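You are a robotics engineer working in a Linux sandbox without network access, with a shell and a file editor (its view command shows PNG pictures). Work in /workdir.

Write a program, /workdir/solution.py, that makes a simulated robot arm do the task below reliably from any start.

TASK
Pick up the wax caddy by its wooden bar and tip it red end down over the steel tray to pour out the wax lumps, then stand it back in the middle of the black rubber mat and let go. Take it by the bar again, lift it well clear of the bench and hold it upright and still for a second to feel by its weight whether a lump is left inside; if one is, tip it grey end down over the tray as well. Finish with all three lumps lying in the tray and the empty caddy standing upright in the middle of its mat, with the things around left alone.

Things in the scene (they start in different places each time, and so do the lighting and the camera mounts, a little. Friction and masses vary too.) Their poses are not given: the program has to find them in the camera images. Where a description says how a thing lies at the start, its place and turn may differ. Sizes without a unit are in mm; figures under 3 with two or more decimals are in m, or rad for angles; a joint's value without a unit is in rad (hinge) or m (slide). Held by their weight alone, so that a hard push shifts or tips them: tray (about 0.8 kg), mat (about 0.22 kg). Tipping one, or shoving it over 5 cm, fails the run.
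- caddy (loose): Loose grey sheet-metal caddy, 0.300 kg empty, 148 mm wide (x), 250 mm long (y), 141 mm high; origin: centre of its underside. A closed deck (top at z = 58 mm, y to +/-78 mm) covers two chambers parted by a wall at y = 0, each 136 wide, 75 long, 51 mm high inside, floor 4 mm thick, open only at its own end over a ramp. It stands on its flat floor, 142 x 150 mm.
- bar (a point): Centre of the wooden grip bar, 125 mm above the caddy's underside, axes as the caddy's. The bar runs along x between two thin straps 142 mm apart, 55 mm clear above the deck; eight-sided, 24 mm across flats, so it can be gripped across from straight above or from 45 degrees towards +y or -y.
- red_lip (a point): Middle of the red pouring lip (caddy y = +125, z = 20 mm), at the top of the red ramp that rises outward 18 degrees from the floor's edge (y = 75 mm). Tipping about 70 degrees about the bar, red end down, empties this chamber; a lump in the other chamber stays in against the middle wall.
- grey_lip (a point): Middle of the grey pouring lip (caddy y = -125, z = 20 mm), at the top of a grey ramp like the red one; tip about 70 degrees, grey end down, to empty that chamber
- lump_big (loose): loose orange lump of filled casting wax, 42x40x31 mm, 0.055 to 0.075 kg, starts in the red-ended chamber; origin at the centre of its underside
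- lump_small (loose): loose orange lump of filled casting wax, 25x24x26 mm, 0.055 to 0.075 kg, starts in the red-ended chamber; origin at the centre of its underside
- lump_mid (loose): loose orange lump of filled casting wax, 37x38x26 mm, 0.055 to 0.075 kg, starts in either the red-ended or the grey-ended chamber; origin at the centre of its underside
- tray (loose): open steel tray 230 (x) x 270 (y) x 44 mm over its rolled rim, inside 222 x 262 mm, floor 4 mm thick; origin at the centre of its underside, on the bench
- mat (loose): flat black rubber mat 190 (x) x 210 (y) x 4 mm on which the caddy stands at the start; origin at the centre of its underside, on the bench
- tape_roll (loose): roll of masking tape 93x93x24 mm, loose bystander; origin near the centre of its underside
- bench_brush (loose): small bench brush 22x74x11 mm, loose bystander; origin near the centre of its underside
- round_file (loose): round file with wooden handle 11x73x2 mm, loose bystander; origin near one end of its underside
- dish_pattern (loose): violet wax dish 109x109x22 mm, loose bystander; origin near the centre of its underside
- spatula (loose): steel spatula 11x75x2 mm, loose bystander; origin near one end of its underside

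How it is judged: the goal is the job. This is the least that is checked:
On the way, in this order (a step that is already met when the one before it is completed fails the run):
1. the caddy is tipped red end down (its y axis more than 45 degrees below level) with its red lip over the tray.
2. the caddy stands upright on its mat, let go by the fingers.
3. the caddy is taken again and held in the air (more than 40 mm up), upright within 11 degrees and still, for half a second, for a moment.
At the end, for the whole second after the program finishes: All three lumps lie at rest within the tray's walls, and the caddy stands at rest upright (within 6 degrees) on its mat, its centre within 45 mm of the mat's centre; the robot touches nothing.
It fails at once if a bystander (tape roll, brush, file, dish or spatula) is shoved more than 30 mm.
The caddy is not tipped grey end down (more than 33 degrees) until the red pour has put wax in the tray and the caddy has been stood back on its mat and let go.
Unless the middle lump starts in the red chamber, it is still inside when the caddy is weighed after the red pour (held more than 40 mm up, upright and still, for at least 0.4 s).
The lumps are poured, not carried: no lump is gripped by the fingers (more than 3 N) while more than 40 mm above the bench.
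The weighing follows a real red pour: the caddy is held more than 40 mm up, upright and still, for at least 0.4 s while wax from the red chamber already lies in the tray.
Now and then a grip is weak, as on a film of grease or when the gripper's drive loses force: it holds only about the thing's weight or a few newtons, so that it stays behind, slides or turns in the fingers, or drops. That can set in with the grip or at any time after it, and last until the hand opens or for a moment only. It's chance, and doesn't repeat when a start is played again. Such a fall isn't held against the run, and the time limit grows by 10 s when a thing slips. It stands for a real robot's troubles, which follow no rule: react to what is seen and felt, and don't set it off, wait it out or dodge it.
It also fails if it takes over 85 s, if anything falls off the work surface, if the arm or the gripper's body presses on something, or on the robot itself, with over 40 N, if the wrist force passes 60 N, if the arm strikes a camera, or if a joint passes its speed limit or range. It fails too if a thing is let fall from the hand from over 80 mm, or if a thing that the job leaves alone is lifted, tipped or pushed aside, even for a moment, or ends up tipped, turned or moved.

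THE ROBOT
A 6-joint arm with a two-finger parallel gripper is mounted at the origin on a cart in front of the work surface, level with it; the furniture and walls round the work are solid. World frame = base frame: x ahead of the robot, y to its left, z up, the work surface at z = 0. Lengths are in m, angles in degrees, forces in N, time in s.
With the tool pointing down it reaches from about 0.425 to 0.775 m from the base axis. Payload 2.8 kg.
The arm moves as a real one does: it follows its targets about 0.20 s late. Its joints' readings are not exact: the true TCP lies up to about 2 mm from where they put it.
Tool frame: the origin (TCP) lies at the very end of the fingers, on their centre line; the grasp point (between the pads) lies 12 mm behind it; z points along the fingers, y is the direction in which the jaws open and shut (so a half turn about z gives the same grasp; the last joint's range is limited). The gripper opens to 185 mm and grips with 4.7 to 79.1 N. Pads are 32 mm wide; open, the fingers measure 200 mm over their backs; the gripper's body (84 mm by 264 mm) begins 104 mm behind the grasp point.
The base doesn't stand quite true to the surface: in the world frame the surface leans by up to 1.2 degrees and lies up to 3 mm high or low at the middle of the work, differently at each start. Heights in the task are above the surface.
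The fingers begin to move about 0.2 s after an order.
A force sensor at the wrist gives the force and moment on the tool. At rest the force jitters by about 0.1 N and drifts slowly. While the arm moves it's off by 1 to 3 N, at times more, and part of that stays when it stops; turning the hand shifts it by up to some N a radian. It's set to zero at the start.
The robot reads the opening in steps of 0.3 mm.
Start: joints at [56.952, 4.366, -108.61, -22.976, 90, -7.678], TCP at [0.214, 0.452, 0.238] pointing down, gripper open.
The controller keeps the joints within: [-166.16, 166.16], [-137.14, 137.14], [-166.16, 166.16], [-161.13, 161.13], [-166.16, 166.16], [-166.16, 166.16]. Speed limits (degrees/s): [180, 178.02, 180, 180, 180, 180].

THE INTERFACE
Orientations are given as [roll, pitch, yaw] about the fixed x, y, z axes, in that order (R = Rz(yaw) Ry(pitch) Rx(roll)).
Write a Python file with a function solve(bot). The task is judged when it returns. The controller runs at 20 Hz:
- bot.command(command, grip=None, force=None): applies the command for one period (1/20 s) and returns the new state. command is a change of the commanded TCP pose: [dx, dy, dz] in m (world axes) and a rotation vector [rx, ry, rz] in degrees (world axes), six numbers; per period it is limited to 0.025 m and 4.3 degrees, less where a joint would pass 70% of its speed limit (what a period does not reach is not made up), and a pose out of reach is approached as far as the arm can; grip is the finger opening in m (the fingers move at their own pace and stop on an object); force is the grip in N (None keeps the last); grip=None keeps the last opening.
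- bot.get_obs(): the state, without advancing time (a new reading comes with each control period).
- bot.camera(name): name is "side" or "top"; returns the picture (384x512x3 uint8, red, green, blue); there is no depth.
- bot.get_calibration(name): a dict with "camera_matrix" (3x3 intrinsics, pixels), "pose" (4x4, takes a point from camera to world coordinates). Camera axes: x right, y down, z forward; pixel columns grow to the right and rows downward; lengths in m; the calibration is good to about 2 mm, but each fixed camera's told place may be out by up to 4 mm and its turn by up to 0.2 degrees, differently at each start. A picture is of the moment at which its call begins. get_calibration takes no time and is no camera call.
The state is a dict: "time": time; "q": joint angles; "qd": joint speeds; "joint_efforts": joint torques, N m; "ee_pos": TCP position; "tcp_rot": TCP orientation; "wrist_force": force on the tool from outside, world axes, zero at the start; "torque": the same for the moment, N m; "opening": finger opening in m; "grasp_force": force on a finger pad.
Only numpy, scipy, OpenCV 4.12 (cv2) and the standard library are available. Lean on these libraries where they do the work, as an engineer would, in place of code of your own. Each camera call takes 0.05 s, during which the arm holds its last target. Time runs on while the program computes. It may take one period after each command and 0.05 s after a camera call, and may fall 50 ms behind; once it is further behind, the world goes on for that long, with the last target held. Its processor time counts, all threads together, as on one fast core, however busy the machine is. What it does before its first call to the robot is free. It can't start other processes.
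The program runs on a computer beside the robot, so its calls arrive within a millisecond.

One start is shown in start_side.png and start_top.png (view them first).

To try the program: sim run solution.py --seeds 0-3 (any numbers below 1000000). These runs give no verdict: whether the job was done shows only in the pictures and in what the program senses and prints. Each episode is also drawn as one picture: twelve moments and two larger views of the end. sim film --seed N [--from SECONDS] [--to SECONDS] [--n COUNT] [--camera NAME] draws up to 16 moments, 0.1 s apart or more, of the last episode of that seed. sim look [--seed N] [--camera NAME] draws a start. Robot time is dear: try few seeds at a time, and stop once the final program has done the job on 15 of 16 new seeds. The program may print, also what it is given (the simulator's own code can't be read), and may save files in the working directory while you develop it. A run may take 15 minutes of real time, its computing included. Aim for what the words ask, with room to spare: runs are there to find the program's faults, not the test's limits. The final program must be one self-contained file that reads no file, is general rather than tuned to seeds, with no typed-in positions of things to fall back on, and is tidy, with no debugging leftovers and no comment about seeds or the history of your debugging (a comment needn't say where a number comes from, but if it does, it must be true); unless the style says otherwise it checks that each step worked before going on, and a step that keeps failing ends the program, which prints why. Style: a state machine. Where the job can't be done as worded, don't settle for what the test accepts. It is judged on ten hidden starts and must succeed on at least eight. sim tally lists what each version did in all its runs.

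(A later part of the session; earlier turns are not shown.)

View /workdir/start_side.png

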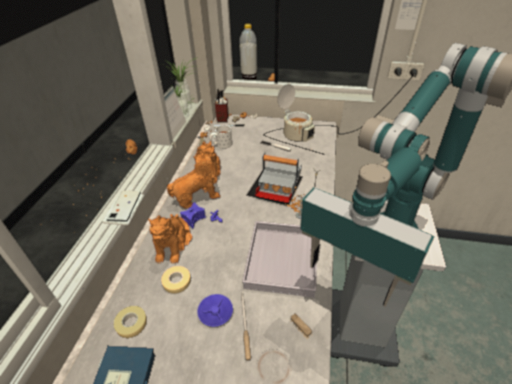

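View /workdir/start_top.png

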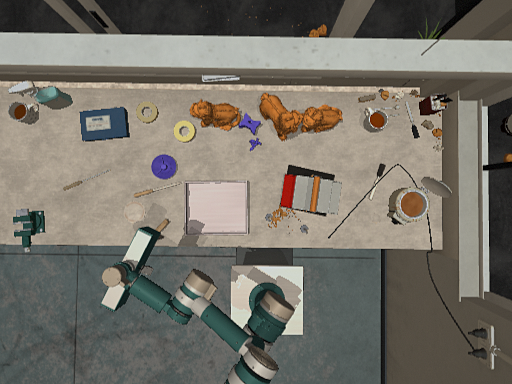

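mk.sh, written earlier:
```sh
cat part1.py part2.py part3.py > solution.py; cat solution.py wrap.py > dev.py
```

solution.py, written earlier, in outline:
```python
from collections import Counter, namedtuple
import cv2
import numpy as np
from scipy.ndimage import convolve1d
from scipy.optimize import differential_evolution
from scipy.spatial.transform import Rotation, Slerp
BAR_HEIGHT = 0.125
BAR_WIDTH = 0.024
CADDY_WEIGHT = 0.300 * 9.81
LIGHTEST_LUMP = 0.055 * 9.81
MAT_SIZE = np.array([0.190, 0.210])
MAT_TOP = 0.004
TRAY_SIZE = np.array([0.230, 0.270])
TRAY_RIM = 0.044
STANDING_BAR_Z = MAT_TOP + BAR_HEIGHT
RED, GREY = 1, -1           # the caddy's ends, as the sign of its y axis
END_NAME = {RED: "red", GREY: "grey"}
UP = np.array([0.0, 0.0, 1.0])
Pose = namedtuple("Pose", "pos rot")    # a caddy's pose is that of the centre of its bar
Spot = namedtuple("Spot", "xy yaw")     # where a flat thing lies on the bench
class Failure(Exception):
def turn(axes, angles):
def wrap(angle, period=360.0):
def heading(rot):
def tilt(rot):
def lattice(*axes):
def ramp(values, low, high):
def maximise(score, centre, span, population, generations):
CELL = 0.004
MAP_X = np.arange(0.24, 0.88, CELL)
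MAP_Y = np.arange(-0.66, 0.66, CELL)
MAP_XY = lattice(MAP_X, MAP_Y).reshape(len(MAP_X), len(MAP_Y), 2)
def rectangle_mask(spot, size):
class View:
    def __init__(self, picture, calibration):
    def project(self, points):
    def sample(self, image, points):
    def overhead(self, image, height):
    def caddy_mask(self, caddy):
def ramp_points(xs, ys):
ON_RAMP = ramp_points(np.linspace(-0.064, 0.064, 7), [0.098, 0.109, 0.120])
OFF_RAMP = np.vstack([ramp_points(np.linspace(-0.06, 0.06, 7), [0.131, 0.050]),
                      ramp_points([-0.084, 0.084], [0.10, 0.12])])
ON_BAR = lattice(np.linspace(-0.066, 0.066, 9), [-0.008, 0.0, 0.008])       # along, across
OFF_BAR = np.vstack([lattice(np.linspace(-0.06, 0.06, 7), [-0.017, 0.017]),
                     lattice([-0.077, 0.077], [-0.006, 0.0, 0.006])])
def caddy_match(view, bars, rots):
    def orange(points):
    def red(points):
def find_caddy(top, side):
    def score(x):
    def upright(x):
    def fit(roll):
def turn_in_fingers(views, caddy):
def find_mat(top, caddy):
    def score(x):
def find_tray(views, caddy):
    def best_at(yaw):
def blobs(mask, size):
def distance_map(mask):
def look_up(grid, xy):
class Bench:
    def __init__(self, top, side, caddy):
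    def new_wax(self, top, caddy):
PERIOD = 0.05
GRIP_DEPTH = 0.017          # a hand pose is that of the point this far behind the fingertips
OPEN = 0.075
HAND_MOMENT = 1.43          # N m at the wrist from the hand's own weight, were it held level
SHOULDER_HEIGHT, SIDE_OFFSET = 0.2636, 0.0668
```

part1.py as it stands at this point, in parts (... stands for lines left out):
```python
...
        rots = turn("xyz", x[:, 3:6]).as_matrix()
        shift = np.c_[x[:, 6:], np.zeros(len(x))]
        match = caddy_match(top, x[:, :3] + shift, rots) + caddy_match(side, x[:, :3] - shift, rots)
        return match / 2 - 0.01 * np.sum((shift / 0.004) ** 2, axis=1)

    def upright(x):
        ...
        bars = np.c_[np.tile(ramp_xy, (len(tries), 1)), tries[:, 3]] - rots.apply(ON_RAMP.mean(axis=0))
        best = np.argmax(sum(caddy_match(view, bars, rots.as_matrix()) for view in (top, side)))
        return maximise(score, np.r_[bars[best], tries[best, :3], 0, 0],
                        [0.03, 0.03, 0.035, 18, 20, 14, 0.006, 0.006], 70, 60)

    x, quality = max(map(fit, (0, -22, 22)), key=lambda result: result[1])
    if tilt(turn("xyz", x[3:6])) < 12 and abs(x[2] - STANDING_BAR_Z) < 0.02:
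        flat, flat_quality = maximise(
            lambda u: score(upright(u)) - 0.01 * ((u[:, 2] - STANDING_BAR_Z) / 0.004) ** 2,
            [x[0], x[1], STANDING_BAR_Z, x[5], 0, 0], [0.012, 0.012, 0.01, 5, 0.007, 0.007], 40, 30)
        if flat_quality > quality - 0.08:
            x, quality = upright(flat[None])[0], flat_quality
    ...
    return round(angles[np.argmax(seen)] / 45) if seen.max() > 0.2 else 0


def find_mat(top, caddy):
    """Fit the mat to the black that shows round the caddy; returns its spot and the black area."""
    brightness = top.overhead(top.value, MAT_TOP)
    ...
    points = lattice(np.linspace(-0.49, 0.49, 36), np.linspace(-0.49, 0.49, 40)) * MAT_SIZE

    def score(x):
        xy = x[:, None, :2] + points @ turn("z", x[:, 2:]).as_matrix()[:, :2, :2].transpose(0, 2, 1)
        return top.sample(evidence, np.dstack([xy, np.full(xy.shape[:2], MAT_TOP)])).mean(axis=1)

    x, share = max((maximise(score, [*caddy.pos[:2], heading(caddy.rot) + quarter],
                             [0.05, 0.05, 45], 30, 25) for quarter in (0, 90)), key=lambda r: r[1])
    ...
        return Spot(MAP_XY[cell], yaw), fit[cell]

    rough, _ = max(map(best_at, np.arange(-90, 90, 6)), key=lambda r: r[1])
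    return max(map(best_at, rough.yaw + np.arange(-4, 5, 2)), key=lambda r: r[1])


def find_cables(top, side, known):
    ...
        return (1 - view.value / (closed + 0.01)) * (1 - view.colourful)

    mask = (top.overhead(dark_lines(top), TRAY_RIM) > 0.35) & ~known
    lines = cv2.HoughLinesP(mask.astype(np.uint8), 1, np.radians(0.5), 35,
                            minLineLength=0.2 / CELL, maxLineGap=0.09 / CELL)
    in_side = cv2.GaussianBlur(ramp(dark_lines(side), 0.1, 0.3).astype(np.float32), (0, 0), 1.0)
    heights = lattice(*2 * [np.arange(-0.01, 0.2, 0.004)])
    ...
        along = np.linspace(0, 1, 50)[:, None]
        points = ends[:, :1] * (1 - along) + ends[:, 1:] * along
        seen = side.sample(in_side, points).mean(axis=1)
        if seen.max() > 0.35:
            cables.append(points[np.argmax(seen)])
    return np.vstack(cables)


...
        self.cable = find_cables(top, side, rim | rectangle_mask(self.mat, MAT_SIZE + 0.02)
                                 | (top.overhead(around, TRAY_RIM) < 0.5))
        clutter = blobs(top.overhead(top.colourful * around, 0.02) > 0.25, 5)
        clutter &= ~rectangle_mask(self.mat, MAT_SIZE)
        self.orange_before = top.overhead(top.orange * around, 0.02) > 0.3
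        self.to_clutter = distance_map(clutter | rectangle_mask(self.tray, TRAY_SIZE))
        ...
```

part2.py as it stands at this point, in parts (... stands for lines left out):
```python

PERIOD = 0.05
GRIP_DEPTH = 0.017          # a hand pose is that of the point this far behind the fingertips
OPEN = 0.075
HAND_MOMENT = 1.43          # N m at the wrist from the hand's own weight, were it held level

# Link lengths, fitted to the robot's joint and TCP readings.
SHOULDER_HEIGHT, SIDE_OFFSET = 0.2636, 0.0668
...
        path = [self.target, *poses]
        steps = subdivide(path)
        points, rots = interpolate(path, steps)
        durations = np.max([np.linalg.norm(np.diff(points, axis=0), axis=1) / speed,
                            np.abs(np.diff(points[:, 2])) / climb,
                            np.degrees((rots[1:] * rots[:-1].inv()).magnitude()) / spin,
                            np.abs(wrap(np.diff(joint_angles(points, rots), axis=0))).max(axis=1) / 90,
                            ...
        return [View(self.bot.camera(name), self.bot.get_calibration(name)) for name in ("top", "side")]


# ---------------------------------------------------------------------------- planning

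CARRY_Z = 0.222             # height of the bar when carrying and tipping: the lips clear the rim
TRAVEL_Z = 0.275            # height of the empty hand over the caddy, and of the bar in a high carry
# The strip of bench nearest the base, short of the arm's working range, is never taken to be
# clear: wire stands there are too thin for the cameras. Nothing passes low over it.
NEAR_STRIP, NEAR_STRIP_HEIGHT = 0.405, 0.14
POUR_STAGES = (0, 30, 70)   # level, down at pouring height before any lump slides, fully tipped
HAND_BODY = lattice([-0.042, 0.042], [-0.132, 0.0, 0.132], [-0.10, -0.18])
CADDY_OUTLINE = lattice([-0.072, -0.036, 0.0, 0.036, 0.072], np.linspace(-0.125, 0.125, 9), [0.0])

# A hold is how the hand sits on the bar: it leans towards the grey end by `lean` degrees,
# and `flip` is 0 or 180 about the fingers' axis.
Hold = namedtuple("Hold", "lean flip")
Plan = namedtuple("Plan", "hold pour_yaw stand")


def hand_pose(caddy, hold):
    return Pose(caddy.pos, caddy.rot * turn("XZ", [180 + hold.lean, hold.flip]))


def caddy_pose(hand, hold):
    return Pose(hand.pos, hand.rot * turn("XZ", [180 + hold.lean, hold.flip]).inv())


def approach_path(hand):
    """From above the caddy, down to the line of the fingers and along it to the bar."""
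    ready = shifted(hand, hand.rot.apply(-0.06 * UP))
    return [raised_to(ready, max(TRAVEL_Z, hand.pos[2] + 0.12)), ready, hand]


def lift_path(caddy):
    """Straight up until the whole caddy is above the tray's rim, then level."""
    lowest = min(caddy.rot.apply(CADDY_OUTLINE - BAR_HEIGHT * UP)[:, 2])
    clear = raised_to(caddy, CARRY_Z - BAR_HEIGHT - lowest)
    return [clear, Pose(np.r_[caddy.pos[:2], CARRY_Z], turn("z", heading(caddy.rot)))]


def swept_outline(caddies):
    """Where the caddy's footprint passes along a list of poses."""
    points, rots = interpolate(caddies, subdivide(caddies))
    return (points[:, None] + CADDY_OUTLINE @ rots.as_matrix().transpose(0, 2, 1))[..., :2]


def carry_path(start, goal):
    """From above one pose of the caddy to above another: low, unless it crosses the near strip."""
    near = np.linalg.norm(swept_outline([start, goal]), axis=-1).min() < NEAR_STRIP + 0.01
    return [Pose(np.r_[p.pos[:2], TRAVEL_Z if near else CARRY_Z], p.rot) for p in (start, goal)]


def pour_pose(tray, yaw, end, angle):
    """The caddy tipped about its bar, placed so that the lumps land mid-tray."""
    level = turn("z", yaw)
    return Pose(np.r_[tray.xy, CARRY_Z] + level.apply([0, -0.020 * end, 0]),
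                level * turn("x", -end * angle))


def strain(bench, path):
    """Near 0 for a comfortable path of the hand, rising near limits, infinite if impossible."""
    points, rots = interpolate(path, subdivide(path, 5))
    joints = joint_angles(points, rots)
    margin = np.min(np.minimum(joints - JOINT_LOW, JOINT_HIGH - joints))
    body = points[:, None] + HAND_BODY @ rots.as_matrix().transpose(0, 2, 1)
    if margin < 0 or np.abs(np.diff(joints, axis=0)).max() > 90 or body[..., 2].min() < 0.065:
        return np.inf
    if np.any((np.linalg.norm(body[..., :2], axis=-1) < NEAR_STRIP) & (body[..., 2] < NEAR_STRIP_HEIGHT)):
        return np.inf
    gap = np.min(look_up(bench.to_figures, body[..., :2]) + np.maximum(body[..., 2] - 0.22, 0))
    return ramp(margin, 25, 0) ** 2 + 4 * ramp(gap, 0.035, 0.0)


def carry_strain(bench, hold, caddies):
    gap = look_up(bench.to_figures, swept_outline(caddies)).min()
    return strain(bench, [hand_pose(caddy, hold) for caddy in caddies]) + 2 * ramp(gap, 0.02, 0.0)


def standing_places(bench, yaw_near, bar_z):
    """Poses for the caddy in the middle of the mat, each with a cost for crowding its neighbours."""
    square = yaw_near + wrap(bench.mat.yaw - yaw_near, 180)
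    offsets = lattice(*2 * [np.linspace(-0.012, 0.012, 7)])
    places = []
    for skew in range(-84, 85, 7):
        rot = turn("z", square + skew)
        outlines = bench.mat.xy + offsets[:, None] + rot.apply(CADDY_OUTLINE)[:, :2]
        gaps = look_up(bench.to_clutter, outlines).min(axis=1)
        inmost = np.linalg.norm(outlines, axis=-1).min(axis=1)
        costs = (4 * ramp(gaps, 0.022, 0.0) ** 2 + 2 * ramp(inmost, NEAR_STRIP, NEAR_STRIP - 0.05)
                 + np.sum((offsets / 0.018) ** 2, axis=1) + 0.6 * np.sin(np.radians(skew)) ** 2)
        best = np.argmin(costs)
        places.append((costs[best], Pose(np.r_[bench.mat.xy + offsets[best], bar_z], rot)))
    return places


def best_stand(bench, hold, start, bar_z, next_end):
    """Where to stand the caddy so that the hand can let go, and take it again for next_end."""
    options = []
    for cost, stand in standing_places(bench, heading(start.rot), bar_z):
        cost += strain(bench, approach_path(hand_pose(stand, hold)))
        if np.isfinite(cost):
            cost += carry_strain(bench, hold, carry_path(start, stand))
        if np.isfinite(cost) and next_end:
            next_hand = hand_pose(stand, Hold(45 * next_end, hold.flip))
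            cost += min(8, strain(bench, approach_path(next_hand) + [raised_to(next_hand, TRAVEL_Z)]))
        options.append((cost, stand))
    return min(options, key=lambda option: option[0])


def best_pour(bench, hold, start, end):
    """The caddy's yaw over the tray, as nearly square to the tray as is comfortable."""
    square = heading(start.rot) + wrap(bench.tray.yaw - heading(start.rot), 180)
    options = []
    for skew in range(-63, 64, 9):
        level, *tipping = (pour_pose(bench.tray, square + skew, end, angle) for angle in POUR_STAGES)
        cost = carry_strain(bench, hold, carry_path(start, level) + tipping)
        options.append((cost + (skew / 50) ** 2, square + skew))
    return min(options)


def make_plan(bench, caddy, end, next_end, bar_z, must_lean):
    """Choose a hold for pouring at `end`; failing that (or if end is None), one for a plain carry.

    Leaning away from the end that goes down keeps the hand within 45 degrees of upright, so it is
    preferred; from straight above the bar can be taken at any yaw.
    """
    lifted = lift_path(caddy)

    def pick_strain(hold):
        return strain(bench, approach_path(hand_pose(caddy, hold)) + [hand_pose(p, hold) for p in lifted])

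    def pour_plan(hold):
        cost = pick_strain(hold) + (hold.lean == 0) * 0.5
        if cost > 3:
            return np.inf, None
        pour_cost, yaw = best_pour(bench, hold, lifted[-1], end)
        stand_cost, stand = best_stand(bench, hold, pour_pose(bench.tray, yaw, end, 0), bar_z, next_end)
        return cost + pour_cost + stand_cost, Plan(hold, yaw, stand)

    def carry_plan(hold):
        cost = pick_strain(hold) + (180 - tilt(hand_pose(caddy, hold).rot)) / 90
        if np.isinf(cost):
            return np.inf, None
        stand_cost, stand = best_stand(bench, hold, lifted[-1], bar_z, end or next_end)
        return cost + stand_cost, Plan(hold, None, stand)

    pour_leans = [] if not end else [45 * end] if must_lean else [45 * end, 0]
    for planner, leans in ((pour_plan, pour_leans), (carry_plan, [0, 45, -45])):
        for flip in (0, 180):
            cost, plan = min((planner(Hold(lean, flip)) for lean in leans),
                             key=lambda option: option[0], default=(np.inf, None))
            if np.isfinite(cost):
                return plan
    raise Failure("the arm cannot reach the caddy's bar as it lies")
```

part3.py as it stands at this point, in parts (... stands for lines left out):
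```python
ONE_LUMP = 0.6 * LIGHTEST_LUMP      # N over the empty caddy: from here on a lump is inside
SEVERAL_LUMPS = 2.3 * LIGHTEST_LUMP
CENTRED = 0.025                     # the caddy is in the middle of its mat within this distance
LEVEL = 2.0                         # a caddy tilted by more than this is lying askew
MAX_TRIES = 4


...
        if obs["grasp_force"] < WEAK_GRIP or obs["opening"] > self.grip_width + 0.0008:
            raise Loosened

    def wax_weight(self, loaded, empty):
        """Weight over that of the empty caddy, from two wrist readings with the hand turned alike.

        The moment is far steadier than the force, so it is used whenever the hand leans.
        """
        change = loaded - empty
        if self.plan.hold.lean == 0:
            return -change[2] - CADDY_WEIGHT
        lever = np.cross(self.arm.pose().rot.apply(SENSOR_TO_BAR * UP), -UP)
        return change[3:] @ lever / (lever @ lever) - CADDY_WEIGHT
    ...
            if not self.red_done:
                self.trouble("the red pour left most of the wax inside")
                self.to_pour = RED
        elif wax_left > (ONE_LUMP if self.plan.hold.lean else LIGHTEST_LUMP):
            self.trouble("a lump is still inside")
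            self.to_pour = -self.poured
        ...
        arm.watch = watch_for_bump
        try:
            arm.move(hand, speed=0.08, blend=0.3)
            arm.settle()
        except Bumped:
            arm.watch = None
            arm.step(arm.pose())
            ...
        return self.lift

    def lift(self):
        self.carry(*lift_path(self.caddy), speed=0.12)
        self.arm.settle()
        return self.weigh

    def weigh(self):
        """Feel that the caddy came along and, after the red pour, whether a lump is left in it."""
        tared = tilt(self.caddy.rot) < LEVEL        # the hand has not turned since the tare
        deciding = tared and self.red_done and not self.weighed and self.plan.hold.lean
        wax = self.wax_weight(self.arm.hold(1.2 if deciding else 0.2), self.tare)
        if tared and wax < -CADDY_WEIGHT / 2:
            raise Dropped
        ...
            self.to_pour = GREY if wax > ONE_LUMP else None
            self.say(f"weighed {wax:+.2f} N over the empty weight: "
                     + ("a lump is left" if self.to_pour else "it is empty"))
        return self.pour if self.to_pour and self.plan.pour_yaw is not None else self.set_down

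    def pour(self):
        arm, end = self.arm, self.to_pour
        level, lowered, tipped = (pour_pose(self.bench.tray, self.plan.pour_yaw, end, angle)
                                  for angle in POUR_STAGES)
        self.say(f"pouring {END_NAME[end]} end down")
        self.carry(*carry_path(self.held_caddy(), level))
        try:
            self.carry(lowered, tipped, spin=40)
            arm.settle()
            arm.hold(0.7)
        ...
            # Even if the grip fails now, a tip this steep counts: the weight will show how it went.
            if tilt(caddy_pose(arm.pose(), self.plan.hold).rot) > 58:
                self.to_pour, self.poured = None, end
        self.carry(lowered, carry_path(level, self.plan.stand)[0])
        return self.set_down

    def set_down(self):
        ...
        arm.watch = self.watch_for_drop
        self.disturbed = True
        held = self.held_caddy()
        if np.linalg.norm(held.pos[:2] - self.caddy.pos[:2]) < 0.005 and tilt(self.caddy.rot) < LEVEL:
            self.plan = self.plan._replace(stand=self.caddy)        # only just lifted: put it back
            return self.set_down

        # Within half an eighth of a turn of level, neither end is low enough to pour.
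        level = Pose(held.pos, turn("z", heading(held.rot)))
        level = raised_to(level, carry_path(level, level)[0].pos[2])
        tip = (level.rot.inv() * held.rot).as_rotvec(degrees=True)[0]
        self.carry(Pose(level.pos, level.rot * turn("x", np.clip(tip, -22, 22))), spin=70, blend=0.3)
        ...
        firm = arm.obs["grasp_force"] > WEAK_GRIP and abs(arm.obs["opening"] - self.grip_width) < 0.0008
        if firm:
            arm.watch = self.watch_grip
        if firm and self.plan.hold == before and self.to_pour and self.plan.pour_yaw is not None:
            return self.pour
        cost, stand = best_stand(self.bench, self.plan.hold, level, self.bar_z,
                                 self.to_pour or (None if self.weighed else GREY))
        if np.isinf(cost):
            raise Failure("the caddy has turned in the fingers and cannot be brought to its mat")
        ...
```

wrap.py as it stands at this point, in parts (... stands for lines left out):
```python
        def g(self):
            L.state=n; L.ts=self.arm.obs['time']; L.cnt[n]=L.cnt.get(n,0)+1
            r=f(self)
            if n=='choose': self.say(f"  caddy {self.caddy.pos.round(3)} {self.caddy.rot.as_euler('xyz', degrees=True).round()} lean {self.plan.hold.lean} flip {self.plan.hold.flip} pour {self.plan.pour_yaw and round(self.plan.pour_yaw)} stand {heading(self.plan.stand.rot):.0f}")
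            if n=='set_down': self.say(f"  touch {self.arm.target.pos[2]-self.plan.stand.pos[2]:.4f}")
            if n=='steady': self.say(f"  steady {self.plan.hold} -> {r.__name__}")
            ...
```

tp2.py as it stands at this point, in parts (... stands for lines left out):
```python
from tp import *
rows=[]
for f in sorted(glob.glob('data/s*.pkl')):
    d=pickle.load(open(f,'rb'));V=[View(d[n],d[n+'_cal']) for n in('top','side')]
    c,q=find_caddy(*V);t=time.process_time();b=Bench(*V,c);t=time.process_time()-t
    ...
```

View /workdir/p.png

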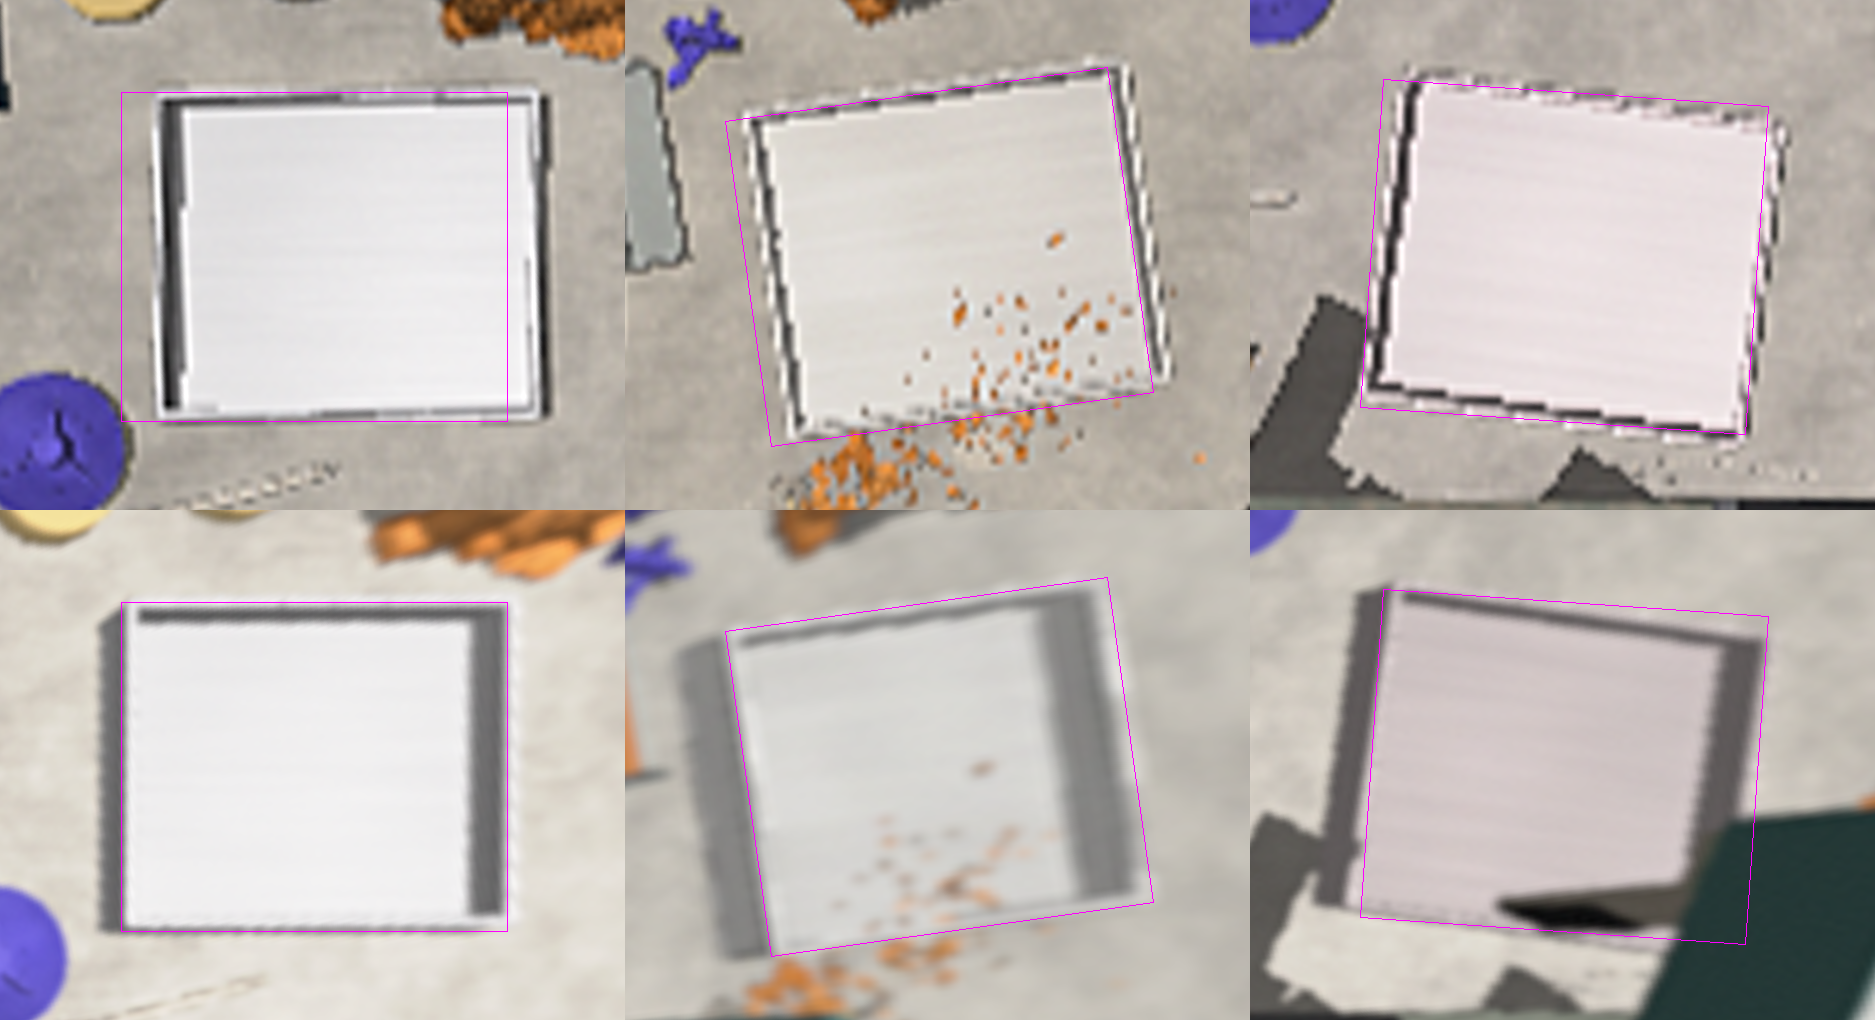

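```bash
cd /workdir; python3 - <<'E'
def sub(s,a,b):
    assert s.count(a)==1,(a,s.count(a)); return s.replace(a,b)
s=open('part1.py').read()
s=sub(s,"18, 20, 14, 0.006, 0.006]","18, 20, 14, 0.009, 0.009]")
s=sub(s,"[0.012, 0.012, 0.01, 5, 0.007, 0.007], 40, 30)","[0.012, 0.012, 0.01, 5, 0.012, 0.012], 50, 40)")
s=sub(s,"0.01 * np.sum((shift / 0.004) ** 2, axis=1)","0.01 * np.sum((shift / 0.005) ** 2, axis=1)")
s=sub(s,'''    return max(map(best_at, rough.yaw + np.arange(-4, 5, 2)), key=lambda r: r[1])
''','''    spot, quality = max(map(best_at, rough.yaw + np.arange(-4, 5, 2)), key=lambda r: r[1])

    # The cameras can disagree by 2 cm: also fit the bright rim from above alone, and average.
    top = views[0]
    ridges = cv2.morphologyEx(np.log(top.value + 0.05), cv2.MORPH_TOPHAT, np.ones((3, 3)))
    ridges = cv2.GaussianBlur(ramp(ridges, 0.03, 0.2).astype(np.float32), (0, 0), 1.0)
    along = np.linspace(-0.45, 0.45, 25)
    rim = np.vstack([lattice(along, [-0.5, 0.5]), lattice([-0.5, 0.5], along)]) * (TRAY_SIZE - 0.004)
    x, _ = maximise(lambda u: top.sample(ridges, placed(rim, u, TRAY_RIM)).mean(axis=1),
                    [*spot.xy, spot.yaw], [0.03, 0.03, 4], 50, 20)
    return Spot((spot.xy + x[:2]) / 2, (spot.yaw + x[2]) / 2), quality
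''')
s=sub(s,'''        xy = x[:, None, :2] + points @ turn("z", x[:, 2:]).as_matrix()[:, :2, :2].transpose(0, 2, 1)
        return top.sample(evidence, np.dstack([xy, np.full(xy.shape[:2], MAT_TOP)])).mean(axis=1)
''','''        return top.sample(evidence, placed(points, x, MAT_TOP)).mean(axis=1)
''')
s=sub(s,'''def find_mat(''','''def placed(points, spots, height):
    """World positions of a flat pattern of points, for each row (x, y, yaw) of spots."""
    xy = spots[:, None, :2] + points @ turn("z", spots[:, 2:]).as_matrix()[:, :2, :2].transpose(0, 2, 1)
    return np.dstack([xy, np.full(xy.shape[:2], height)])


def find_mat(''')
s=sub(s,"np.radians(0.5), 35,","np.radians(0.5), 25,");s=sub(s,"maxLineGap=0.09 / CELL","maxLineGap=0.25 / CELL")
s=sub(s,'''        if seen.max() > 0.35:
            cables.append(points[np.argmax(seen)])
''','''        best = np.argmax(seen)
        if seen[best] > 0.35 and heights[best].max() > TRAY_RIM + 0.02:
            cables.append(points[best])
''')
s=sub(s,'''        clutter &= ~rect''','''        clutter &= ~rect''')
open('part1.py','w').write(s)

s=open('part2.py').read()
s=sub(s,'''axis=1) / speed,
''','''axis=1) / speeds,
''')
s=sub(s,'''        durations = np.max(''','''        speeds = np.where(points[1:, 2] + points[:-1, 2] < 2 * SLOW_BELOW, min(speed, 0.12), speed)
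        durations = np.max(''')
s=sub(s,"OPEN = 0.075\n","OPEN = 0.075\nSLOW_BELOW = 0.16           # the hand goes slowly at the height of the standing caddy\n")
a=s.index("# ---------------------------------------------------------------------------- planning")
s=s[:a]+'''# ---------------------------------------------------------------------------- planning

CARRY_Z = 0.220             # height of the bar when carrying and tipping: the lips clear the rim
TRAVEL_Z = 0.275            # height of the empty hand over the caddy, and of the bar in a high carry
# The strip of bench nearest the base, short of the arm's working range, is never taken to be
# clear: wire stands there are too thin for the cameras. Nothing passes low over it.
NEAR_STRIP, NEAR_STRIP_HEIGHT = 0.405, 0.14
CABLE_ROOM = 0.025
POUR_STAGES = (0, 24, 45, 70)       # degrees of tip; from the second on, the bar is at CARRY_Z
LANDING = lattice([-0.068, 0.068], [0.014, 0.100], [0.0])   # where lumps fall, from the level bar

HAND_BODY = lattice([-0.042, 0.042], [-0.132, 0.0, 0.132], [-0.10, -0.18])
CADDY_OUTLINE = lattice(np.linspace(-0.072, 0.072, 5), np.linspace(-0.125, 0.125, 9), [0.0])
# Convex solids, mirrored in x and y: each row is a face's outward normal and its distance.
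HAND_FACES = np.array([[1, 0, 0, 0.042], [0, 1, 0, 0.132], [0, 0, 1, -0.095], [0, 0, -1, 0.19]])
CADDY_FACES = np.array([[1, 0, 0, 0.074], [0, 1, 0, 0.125], [0, 0, -1, 0.125], [0, 0, 1, -0.067],
                        [0, 0.309, -0.951, 0.142], [0, 0.320, 0.947, -0.038]])

# A hold is how the hand sits on the bar: it leans towards the grey end by `lean` degrees,
# and `flip` is 0 or 180 about the fingers' axis.
Hold = namedtuple("Hold", "lean flip")
# `pour` is the caddy's spot over the tray (None for a plain carry), `stand` its pose on the mat.
Plan = namedtuple("Plan", "hold pour stand")


def hand_pose(caddy, hold):
    return Pose(caddy.pos, caddy.rot * turn("XZ", [180 + hold.lean, hold.flip]))


def caddy_pose(hand, hold):
    return Pose(hand.pos, hand.rot * turn("XZ", [180 + hold.lean, hold.flip]).inv())


def sweep(path):
    points, rots = interpolate(path, subdivide(path, 6))
    return points, rots.as_matrix()


def swept_outline(caddies):
    """Where the caddy's footprint passes along a list of poses."""
    points, axes = sweep(caddies)
    return (points[:, None] + CADDY_OUTLINE @ axes.transpose(0, 2, 1))[..., :2]


def cable_gap(bench, path, faces):
    """How near a solid comes to the cable along a list of poses (negative if it cuts it)."""
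    points, axes = sweep(path)
    local = (bench.cable - points[:, None]) @ axes
    local[..., :2] = np.abs(local[..., :2])
    return np.min(np.max(local @ faces[:, :3].T - faces[:, 3], axis=-1), initial=1.0)


def cable_cost(bench, path, faces):
    return 4 * (max(CABLE_ROOM - cable_gap(bench, path, faces), 0) / CABLE_ROOM) ** 2


def approach_path(hand):
    """From above the caddy, down to the line of the fingers and along it to the bar."""
    ready = shifted(hand, hand.rot.apply(-0.06 * UP))
    return [raised_to(ready, max(TRAVEL_Z, hand.pos[2] + 0.12)), ready, hand]


def lift_path(bench, caddy):
    """From just off the bench to level at carrying height, sidestepping a cable overhead."""
    lowest = min(caddy.rot.apply(CADDY_OUTLINE - BAR_HEIGHT * UP)[:, 2])

    def rise(start):
        return [raised_to(start, CARRY_Z - BAR_HEIGHT - lowest),
                Pose(np.r_[start.pos[:2], CARRY_Z], turn("z", heading(caddy.rot)))]

    path = [shifted(caddy, 0.022 * UP), *rise(caddy)]
    for distance in (0.02, 0.04, 0.06, 0.08, 0.10):
        if tilt(caddy.rot) > LEVEL or cable_gap(bench, path[-3:], CADDY_FACES) > CABLE_ROOM:
            break
        away = caddy.pos[:2] - bench.cable[:, :2]
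        away = away[np.argmin(np.linalg.norm(away, axis=1))]
        hover = shifted(caddy, 0.010 * UP)
        aside = shifted(hover, np.r_[away * distance / np.linalg.norm(away), 0])
        path = [hover, aside, *rise(aside)]
    return path


def carry_path(bench, start, goal):
    """From above one pose of the caddy to above another: low, where that is known to be clear."""
    low, high = ([Pose(np.r_[p.pos[:2], z], p.rot) for p in (start, goal)] for z in (CARRY_Z, TRAVEL_Z))
    near = np.linalg.norm(swept_outline(low), axis=-1).min() < NEAR_STRIP + 0.01
    return high if near or cable_gap(bench, low, CADDY_FACES) < CABLE_ROOM else low


def pour_path(spot, end):
    """The caddy tipping about its bar; past 45 degrees the bar moves on so that the lip stays put."""
    level = turn("z", spot.yaw)

    def lip_ahead(angle):
        return 0.125 * np.cos(np.radians(angle)) - 0.105 * np.sin(np.radians(angle))

    return [Pose(np.r_[spot.xy, CARRY_Z] + level.apply([0, end * max(lip_ahead(45) - lip_ahead(angle), 0), 0]),
                 level * turn("x", -end * angle)) for angle in POUR_STAGES]


def strain(bench, path):
    """Near 0 for a comfortable path of the hand, rising near limits, infinite if impossible."""
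    points, rots = interpolate(path, subdivide(path, 5))
    joints = joint_angles(points, rots)
    margin = np.min(np.minimum(joints - JOINT_LOW, JOINT_HIGH - joints))
    body = points[:, None] + HAND_BODY @ rots.as_matrix().transpose(0, 2, 1)
    floor = np.where(np.linalg.norm(body[..., :2], axis=-1) < NEAR_STRIP, NEAR_STRIP_HEIGHT, TRAY_RIM + 0.02)
    if margin < 0 or np.abs(np.diff(joints, axis=0)).max() > 90 or np.any(body[..., 2] < floor):
        return np.inf
    gap = np.min(look_up(bench.to_figures, body[..., :2]) + np.maximum(body[..., 2] - 0.22, 0))
    return ramp(margin, 25, 0) ** 2 + 4 * ramp(gap, 0.035, 0.0) + cable_cost(bench, path, HAND_FACES)


def carry_strain(bench, hold, caddies):
    cost = strain(bench, [hand_pose(caddy, hold) for caddy in caddies])
    if np.isinf(cost):
        return cost
    gap = look_up(bench.to_figures, swept_outline(caddies)).min()
    return cost + 2 * ramp(gap, 0.02, 0.0) + cable_cost(bench, caddies, CADDY_FACES)


def cheapest(options, further_cost):
    """The best (total cost, option) of (cost, option) pairs; further_cost is asked sparingly."""
    best = np.inf, None
    for cost, option in sorted(options, key=lambda pair: pair[0]):
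        if cost >= best[0]:
            break
        best = min(best, (cost + further_cost(option), option), key=lambda pair: pair[0])
    return best


def best_stand(bench, hold, start, bar_z, next_end):
    """Where on the mat to stand the caddy: clear of its neighbours, and easy to take for next_end."""
    square = heading(start.rot) + wrap(bench.mat.yaw - heading(start.rot), 180)
    offsets = lattice(*2 * [np.linspace(-0.012, 0.012, 7)])
    options = []
    for skew in range(-84, 85, 7):
        rot = turn("z", square + skew)
        outlines = bench.mat.xy + offsets[:, None] + rot.apply(CADDY_OUTLINE)[:, :2]
        gaps = look_up(bench.to_clutter, outlines).min(axis=1)
        inmost = np.linalg.norm(outlines, axis=-1).min(axis=1)
        costs = (4 * ramp(gaps, 0.022, 0.0) ** 2 + 2 * ramp(inmost, NEAR_STRIP, NEAR_STRIP - 0.05)
                 + np.sum((offsets / 0.018) ** 2, axis=1) + 0.6 * np.sin(np.radians(skew)) ** 2)
        best = np.argmin(costs)
        options.append((costs[best], Pose(np.r_[bench.mat.xy + offsets[best], bar_z], rot)))

    def reaching_cost(stand):
        cost = strain(bench, approach_path(hand_pose(stand, hold)))
        if np.isinf(cost):
            return cost
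        way_in = lift_path(bench, stand)[::-1]
        cost += carry_strain(bench, hold, carry_path(bench, start, way_in[0]) + way_in[1:])
        if next_end:
            next_hand = hand_pose(stand, Hold(45 * next_end, hold.flip))
            cost += min(10, strain(bench, approach_path(next_hand) + [raised_to(next_hand, TRAVEL_Z)]))
        return cost

    return cheapest(options, reaching_cost)


def best_pour(bench, hold, start, end):
    """The caddy's spot over the tray: comfortable, with the lumps landing well inside the walls."""
    tray = bench.tray
    square = heading(start.rot) + wrap(tray.yaw - heading(start.rot), 180)
    options = []
    for skew in range(-60, 61, 10):
        offsets = lattice([0, -0.015, 0.015, -0.03, 0.03], [-0.06, -0.03, -0.005, 0.015], [0.0])
        in_tray = turn("z", square + skew - tray.yaw).as_matrix()[:2].T
        landing = ((offsets[:, None] + LANDING) * [1, end, 1]) @ in_tray
        margins = np.min(TRAY_SIZE / 2 - 0.004 - np.abs(landing), axis=(1, 2))
        costs = (3 * ramp(margins, 0.04, 0.0) ** 2 + (skew / 70) ** 2
                 + np.sum(((offsets - [0, -0.03, 0]) / 0.08) ** 2, axis=1))
        spots = tray.xy + turn("z", square + skew).apply(offsets * [1, end, 1])[:, :2]
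        options += [(cost, Spot(xy, square + skew))
                    for cost, xy, margin in zip(costs, spots, margins) if margin > 0.008]

    def reaching_cost(spot):
        level, *tipping = pour_path(spot, end)
        return carry_strain(bench, hold, carry_path(bench, start, level) + tipping)

    return cheapest(options, reaching_cost)


def make_plan(bench, caddy, end, next_end, bar_z, must_lean):
    """Choose a hold for pouring at `end`; failing that (or if end is None), one for a plain carry.

    Leaning away from the end that goes down keeps the hand within 45 degrees of upright, so it is
    preferred; from straight above the bar can be taken at any yaw.
    """
    lifted = lift_path(bench, caddy)

    def pick_strain(hold):
        return strain(bench, approach_path(hand_pose(caddy, hold)) + [hand_pose(p, hold) for p in lifted])

    def pour_plan(hold):
        cost = pick_strain(hold) + (hold.lean == 0) * 0.5
        pour_cost, spot = best_pour(bench, hold, lifted[-1], end) if cost < 3 else (np.inf, None)
        if spot is None:
            return np.inf, None
        stand_cost, stand = best_stand(bench, hold, pour_path(spot, end)[0], bar_z, next_end)
        return cost + pour_cost + stand_cost, Plan(hold, spot, stand)

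    def carry_plan(hold):
        cost = pick_strain(hold) + (180 - tilt(hand_pose(caddy, hold).rot)) / 90
        if np.isinf(cost):
            return np.inf, None
        stand_cost, stand = best_stand(bench, hold, lifted[-1], bar_z, end or next_end)
        return cost + stand_cost, Plan(hold, None, stand)

    pour_leans = [] if not end else [45 * end] if must_lean else [45 * end, 0]
    for planner, leans in ((pour_plan, pour_leans), (carry_plan, [0, 45, -45])):
        for flip in (0, 180):
            cost, plan = min((planner(Hold(lean, flip)) for lean in leans),
                             key=lambda pair: pair[0], default=(np.inf, None))
            if np.isfinite(cost):
                return plan
    raise Failure("the arm cannot reach the caddy's bar as it lies")
'''
s=sub(s,"CABLE_ROOM = 0.025\n","CABLE_ROOM = 0.025\nLEVEL = 2.0                 # a caddy tilted by more than this is lying askew\n")
open('part2.py','w').write(s)

s=open('part3.py').read()
s=sub(s,"LEVEL = 2.0                         # a caddy tilted by more than this is lying askew\n","")
s=sub(s,"        self.carry(*lift_path(self.caddy), speed=0.12)\n","        hover, *rising = lift_path(self.bench, self.caddy)\n        self.carry(hover, blend=0.3)\n        self.carry(*rising, speed=0.15)\n")
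s=s.replace("self.plan.pour_yaw is not None","self.plan.pour")
s=sub(s,'''        level, lowered, tipped = (pour_pose(self.bench.tray, self.plan.pour_yaw, end, angle)
                                  for angle in POUR_STAGES)
''','''        level, *tipping = pour_path(self.plan.pour, end)
''')
s=sub(s,"carry_path(self.held_caddy(), level)","carry_path(self.bench, self.held_caddy(), level)")
s=sub(s,"self.carry(lowered, tipped, spin=40)","self.carry(*tipping, spin=40)")
s=sub(s,"        self.carry(lowered, carry_path(level, self.plan.stand)[0])\n","        over_mat = lift_path(self.bench, self.plan.stand)[-1]\n        self.carry(*tipping[-2::-1], carry_path(self.bench, level, over_mat)[0])\n")
a=s.index("        in_line = ");b=s.index("        arm.settle()\n        self.carried")
s=s[:a]+'''        way_in = lift_path(self.bench, stand)[::-1]
        if (np.linalg.norm(held.pos[:2] - way_in[0].pos[:2]) < 0.005
                and abs(wrap(heading(held.rot) - heading(stand.rot))) < 3):
            self.carry(*way_in[2:])
        else:
            self.carry(*carry_path(self.bench, held, way_in[0]), *way_in[2:])
'''+s[b:]
s=sub(s,"carry_path(level, level)","carry_path(self.bench, level, level)")
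s=sub(s,'''        if np.linalg.norm(held.pos[:2] - self.caddy.pos[:2]) < 0.005 and tilt(self.caddy.rot) < LEVEL:''','''        if np.linalg.norm(held.pos[:2] - self.caddy.pos[:2]) < 0.005 and tilt(self.caddy.rot) < LEVEL:''')
s=sub(s,"        if np.isinf(cost):\n            raise Failure(\"the caddy has turned","        if stand is None:\n            raise Failure(\"the caddy has turned")
s=sub(s,'''        cost, stand = best_stand(self.bench, self.plan.hold, level, self.bar_z,
                                 self''','''        _, stand = best_stand(self.bench, self.plan.hold, level, self.bar_z,
                              self''')
s=sub(s,'''The moment is far steadier than the force, so it is used whenever the hand leans.
''','''The moment is far steadier than the force, so it is used whenever the lever is known.
''')
s=sub(s,"        if self.plan.hold.lean == 0:\n","        if not self.lever_known():\n")
s=sub(s,"    def wax_weight(","    def lever_known(self):\n        return self.plan.hold.lean != 0 and not self.disturbed\n\n    def wax_weight(")
s=sub(s,"(ONE_LUMP if self.plan.hold.lean else LIGHTEST_LUMP)","(ONE_LUMP if self.lever_known() else 0.85 * LIGHTEST_LUMP)")
s=sub(s,"not self.weighed and self.plan.hold.lean\n","not self.weighed and self.lever_known()\n")
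open('part3.py','w').write(s)
s=open('wrap.py').read()
s=sub(s,"{self.plan.pour_yaw and round(self.plan.pour_yaw)}","{self.plan.pour and (round(self.plan.pour.yaw),(self.plan.pour.xy-self.bench.tray.xy).round(3))}")
open('wrap.py','w').write(s)
E
sh mk.sh; cat > tplan.py <<'E'
import pickle,glob,time
from solution import *
np.set_printoptions(precision=3,suppress=True,linewidth=200)
def rep(b,c):
    s='';t=time.process_time()
    for e in (RED,GREY):
        p=make_plan(b,c,e,GREY if e==RED else None,.129,e==GREY);L=lift_path(b,c);S=lift_path(b,p.stand)
        if p.pour is None: s+=' | CARRY'
        else:
            P=pour_path(p.pour,e);path=carry_path(b,L[-1],P[0])+P[1:]
            s+=' | lean %d yaw %d off %s cost %.1f gap pour %.3f lift %.3f/%d set %.3f/%d stand %d'%(p.hold.lean,p.pour.yaw-b.tray.yaw,p.pour.xy-b.tray.xy,best_pour(b,p.hold,L[-1],e)[0],min(.1,cable_gap(b,path,CADDY_FACES)),min(.1,cable_gap(b,L,CADDY_FACES)),len(L),min(.1,cable_gap(b,S,CADDY_FACES)),len(S),heading(p.stand.rot))
        c=p.stand
    return s+' t %.2f'%(time.process_time()-t)
for f in sorted(glob.glob('data/s*.pkl')):
    d=pickle.load(open(f,'rb'));V=[View(d[n],d[n+'_cal']) for n in('top','side')]
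    c,q=find_caddy(*V);b=Bench(*V,c)
    print(f[5:-4],b.tray.xy,len(b.cable)//50,'%.3f'%np.abs(b.cable[:,0]+b.cable[:,1]-.045).max() if len(b.cable) else 'NONE',rep(b,c))
c=Pose(np.r_[.52,.2,.129],turn('z',0));b.mat=Spot(c.pos[:2],0);b.to_clutter[:]=1
for xy in ((.46,-.3),(.44,-.32),(.46,-.36),(.5,-.36),(.6,-.36)):
    b.tray=Spot(np.array(xy),5);print(xy,rep(b,c))
E
OMP_NUM_THREADS=1 python3 tplan.py
```

```text
s00 [ 0.516 -0.226] 2 0.771  | lean 0 yaw -20 off [-0.028 -0.018] cost 0.7 gap pour 0.028 lift 0.100/3 set 0.100/3 stand -18 | lean -45 yaw 0 off [0.006 0.029] cost 0.0 gap pour 0.051 lift 0.100/3 set 0.100/3 stand -18 t 0.21
s01 [0.571 0.345] 1 0.012  | lean 0 yaw 29 off [ 0.015 -0.026] cost 2.6 gap pour 0.057 lift 0.046/3 set 0.031/3 stand -4 | lean -45 yaw 19 off [-0.02   0.057] cost 0.4 gap pour 0.038 lift 0.031/3 set 0.031/3 stand -4 t 0.56
s02 [ 0.539 -0.114] 2 0.009  | lean 45 yaw 0 off [ 0.004 -0.03 ] cost 0.0 gap pour 0.076 lift 0.100/3 set 0.100/3 stand 5 | lean -45 yaw 0 off [-0.004  0.03 ] cost 0.0 gap pour 0.100 lift 0.100/3 set 0.100/3 stand 5 t 0.15
s03 [0.403 0.226] 1 0.005  | lean 0 yaw 0 off [-0.006 -0.06 ] cost 0.1 gap pour 0.084 lift 0.054/3 set 0.065/3 stand 2 | lean -45 yaw 10 off [-0.002  0.03 ] cost 0.5 gap pour 0.092 lift 0.065/3 set 0.065/3 stand 2 t 0.25
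s04 [ 0.533 -0.216] 1 0.012  | lean 45 yaw 0 off [-0.004 -0.03 ] cost 0.2 gap pour 0.028 lift 0.100/3 set 0.100/3 stand 15 | lean -45 yaw 0 off [0.004 0.03 ] cost 0.0 gap pour 0.055 lift 0.100/3 set 0.100/3 stand 1 t 0.19
s05 [ 0.477 -0.307] 0 NONE  | lean 45 yaw 0 off [-0.005 -0.03 ] cost 0.0 gap pour 0.100 lift 0.100/3 set 0.100/3 stand 31 | lean -45 yaw 0 off [0.005 0.03 ] cost 0.0 gap pour 0.100 lift 0.100/3 set 0.100/3 stand 31 t 0.11
s06 [ 0.526 -0.309] 1 0.032  | lean 0 yaw -50 off [-0.031 -0.012] cost 3.5 gap pour 0.011 lift 0.100/3 set 0.100/3 stand 8 | lean -45 yaw -9 off [0.002 0.06 ] cost 0.2 gap pour 0.028 lift 0.100/3 set 0.100/3 stand 8 t 0.45
s07 [0.535 0.199] 2 0.291  | lean 45 yaw 0 off [ 0.   -0.03] cost 0.0 gap pour 0.044 lift 0.044/3 set 0.047/3 stand -13 | lean -45 yaw 0 off [-0.    0.03] cost 0.0 gap pour 0.047 lift 0.047/3 set 0.047/3 stand -13 t 0.17
s13569 [0.372 0.29 ] 1 0.009  | lean 45 yaw 10 off [ 0.007 -0.029] cost 0.4 gap pour 0.100 lift 0.100/3 set 0.100/3 stand -3 | lean -45 yaw 10 off [-0.007  0.029] cost 0.4 gap pour 0.100 lift 0.100/3 set 0.100/3 stand -3 t 0.21
s16386 [0.586 0.288] 2 0.009  | lean 45 yaw 0 off [-0.006 -0.06 ] cost 0.5 gap pour 0.057 lift 0.057/3 set 0.034/3 stand -17 | lean -45 yaw 10 off [-0.002  0.03 ] cost 0.3 gap pour 0.034 lift 0.034/3 set 0.034/3 stand -17 t 0.66
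s17624 [ 0.55  -0.306] 0 NONE  | lean 45 yaw -20 off [-0.02  -0.027] cost 0.4 gap pour 0.100 lift 0.100/3 set 0.100/3 stand 12 | lean -45 yaw -10 off [-0.    0.03] cost 0.2 gap pour 0.100 lift 0.100/3 set 0.100/3 stand 12 t 0.25
s23289 [0.406 0.249] 1 0.007  | lean 0 yaw 0 off [-0.001 -0.06 ] cost 0.1 gap pour 0.041 lift 0.027/4 set 0.034/4 stand -21 | lean -45 yaw 10 off [-0.005  0.03 ] cost 0.3 gap pour 0.046 lift 0.034/4 set 0.038/4 stand -28 t 0.24
s36359 [ 0.481 -0.262] 0 NONE  | lean 45 yaw 0 off [ 0.   -0.03] cost 0.1 gap pour 0.100 lift 0.100/3 set 0.100/3 stand 3 | lean -45 yaw -10 off [0.005 0.03 ] cost 0.2 gap pour 0.100 lift 0.100/3 set 0.100/3 stand -10 t 0.18
s61334 [ 0.486 -0.267] 0 NONE  | lean 45 yaw 0 off [-0.001 -0.03 ] cost 0.0 gap pour 0.100 lift 0.100/3 set 0.100/3 stand 19 | lean -45 yaw -9 off [0.006 0.029] cost 0.2 gap pour 0.100 lift 0.100/3 set 0.100/3 stand 19 t 0.16
s74962 [0.486 0.336] 2 0.026  | lean 45 yaw 9 off [ 0.001 -0.03 ] cost 0.1 gap pour 0.090 lift 0.090/3 set 0.083/3 stand -5 | lean -45 yaw 9 off [-0.001  0.03 ] cost 0.2 gap pour 0.083 lift 0.083/3 set 0.083/3 stand -5 t 0.26
s79039 [0.473 0.233] 1 0.013  | lean 45 yaw 0 off [ 0.001 -0.03 ] cost 0.0 gap pour 0.069 lift 0.016/4 set 0.018/4 stand -9 | lean -45 yaw 0 off [-0.001  0.03 ] cost 0.0 gap pour 0.066 lift 0.018/4 set 0.018/4 stand -16 t 0.26
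s85284 [ 0.558 -0.269] 1 0.003  | lean 45 yaw 0 off [-0.004 -0.03 ] cost 0.3 gap pour 0.048 lift 0.100/3 set 0.100/3 stand 29 | lean -45 yaw 0 off [0.004 0.03 ] cost 0.0 gap pour 0.045 lift 0.100/3 set 0.100/3 stand 8 t 0.22
s88588 [ 0.571 -0.25 ] 0 NONE  | lean 0 yaw -10 off [-0.024 -0.023] cost 1.5 gap pour 0.100 lift 0.100/3 set 0.100/3 stand 1 | lean -45 yaw 0 off [0.005 0.03 ] cost 0.0 gap pour 0.100 lift 0.100/3 set 0.100/3 stand 1 t 0.26
s90332 [0.597 0.369] 1 0.013  | lean 45 yaw 9 off [ 0.005 -0.03 ] cost 0.2 gap pour 0.040 lift 0.014/4 set 0.001/4 stand -29 | lean -45 yaw 20 off [-0.024  0.023] cost 0.4 gap pour 0.035 lift 0.001/4 set 0.006/4 stand -8 t 0.56
s92930 [ 0.55  -0.139] 0 NONE  | lean 0 yaw -29 off [-0.028 -0.018] cost 0.6 gap pour 0.100 lift 0.100/3 set 0.100/3 stand 4 | lean -45 yaw 0 off [0.   0.03] cost 0.0 gap pour 0.100 lift 0.100/3 set 0.100/3 stand 4 t 0.18
(0.46, -0.3)  | lean 45 yaw -10 off [-0.003 -0.03 ] cost 0.2 gap pour 0.100 lift 0.100/3 set 0.100/3 stand 7 | lean -45 yaw -10 off [0.003 0.03 ] cost 0.3 gap pour 0.100 lift 0.100/3 set 0.100/3 stand 0 t 0.16
(0.44, -0.32)  | lean 45 yaw -10 off [-0.003 -0.03 ] cost 0.3 gap pour 0.100 lift 0.100/3 set 0.100/3 stand 7 | lean -45 yaw -10 off [0.003 0.03 ] cost 0.4 gap pour 0.100 lift 0.100/3 set 0.100/3 stand 0 t 0.18
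(0.46, -0.36)  | lean 45 yaw -30 off [-0.026 -0.021] cost 0.5 gap pour 0.100 lift 0.100/3 set 0.100/3 stand 7 | lean -45 yaw -10 off [0.003 0.03 ] cost 0.3 gap pour 0.100 lift 0.100/3 set 0.100/3 stand 7 t 0.21
(0.5, -0.36)  | lean 45 yaw -60 off [-0.049 -0.034] cost 0.9 gap pour 0.100 lift 0.100/3 set 0.100/3 stand 7 | lean -45 yaw -10 off [0.003 0.03 ] cost 0.2 gap pour 0.100 lift 0.100/3 set 0.100/3 stand -7 t 0.30
(0.6, -0.36)  | lean 45 yaw -30 off [-0.026 -0.021] cost 0.6 gap pour 0.100 lift 0.100/3 set 0.100/3 stand 7 | lean -45 yaw -10 off [0.005 0.06 ] cost 0.3 gap pour 0.100 lift 0.100/3 set 0.100/3 stand 0 t 0.22
```

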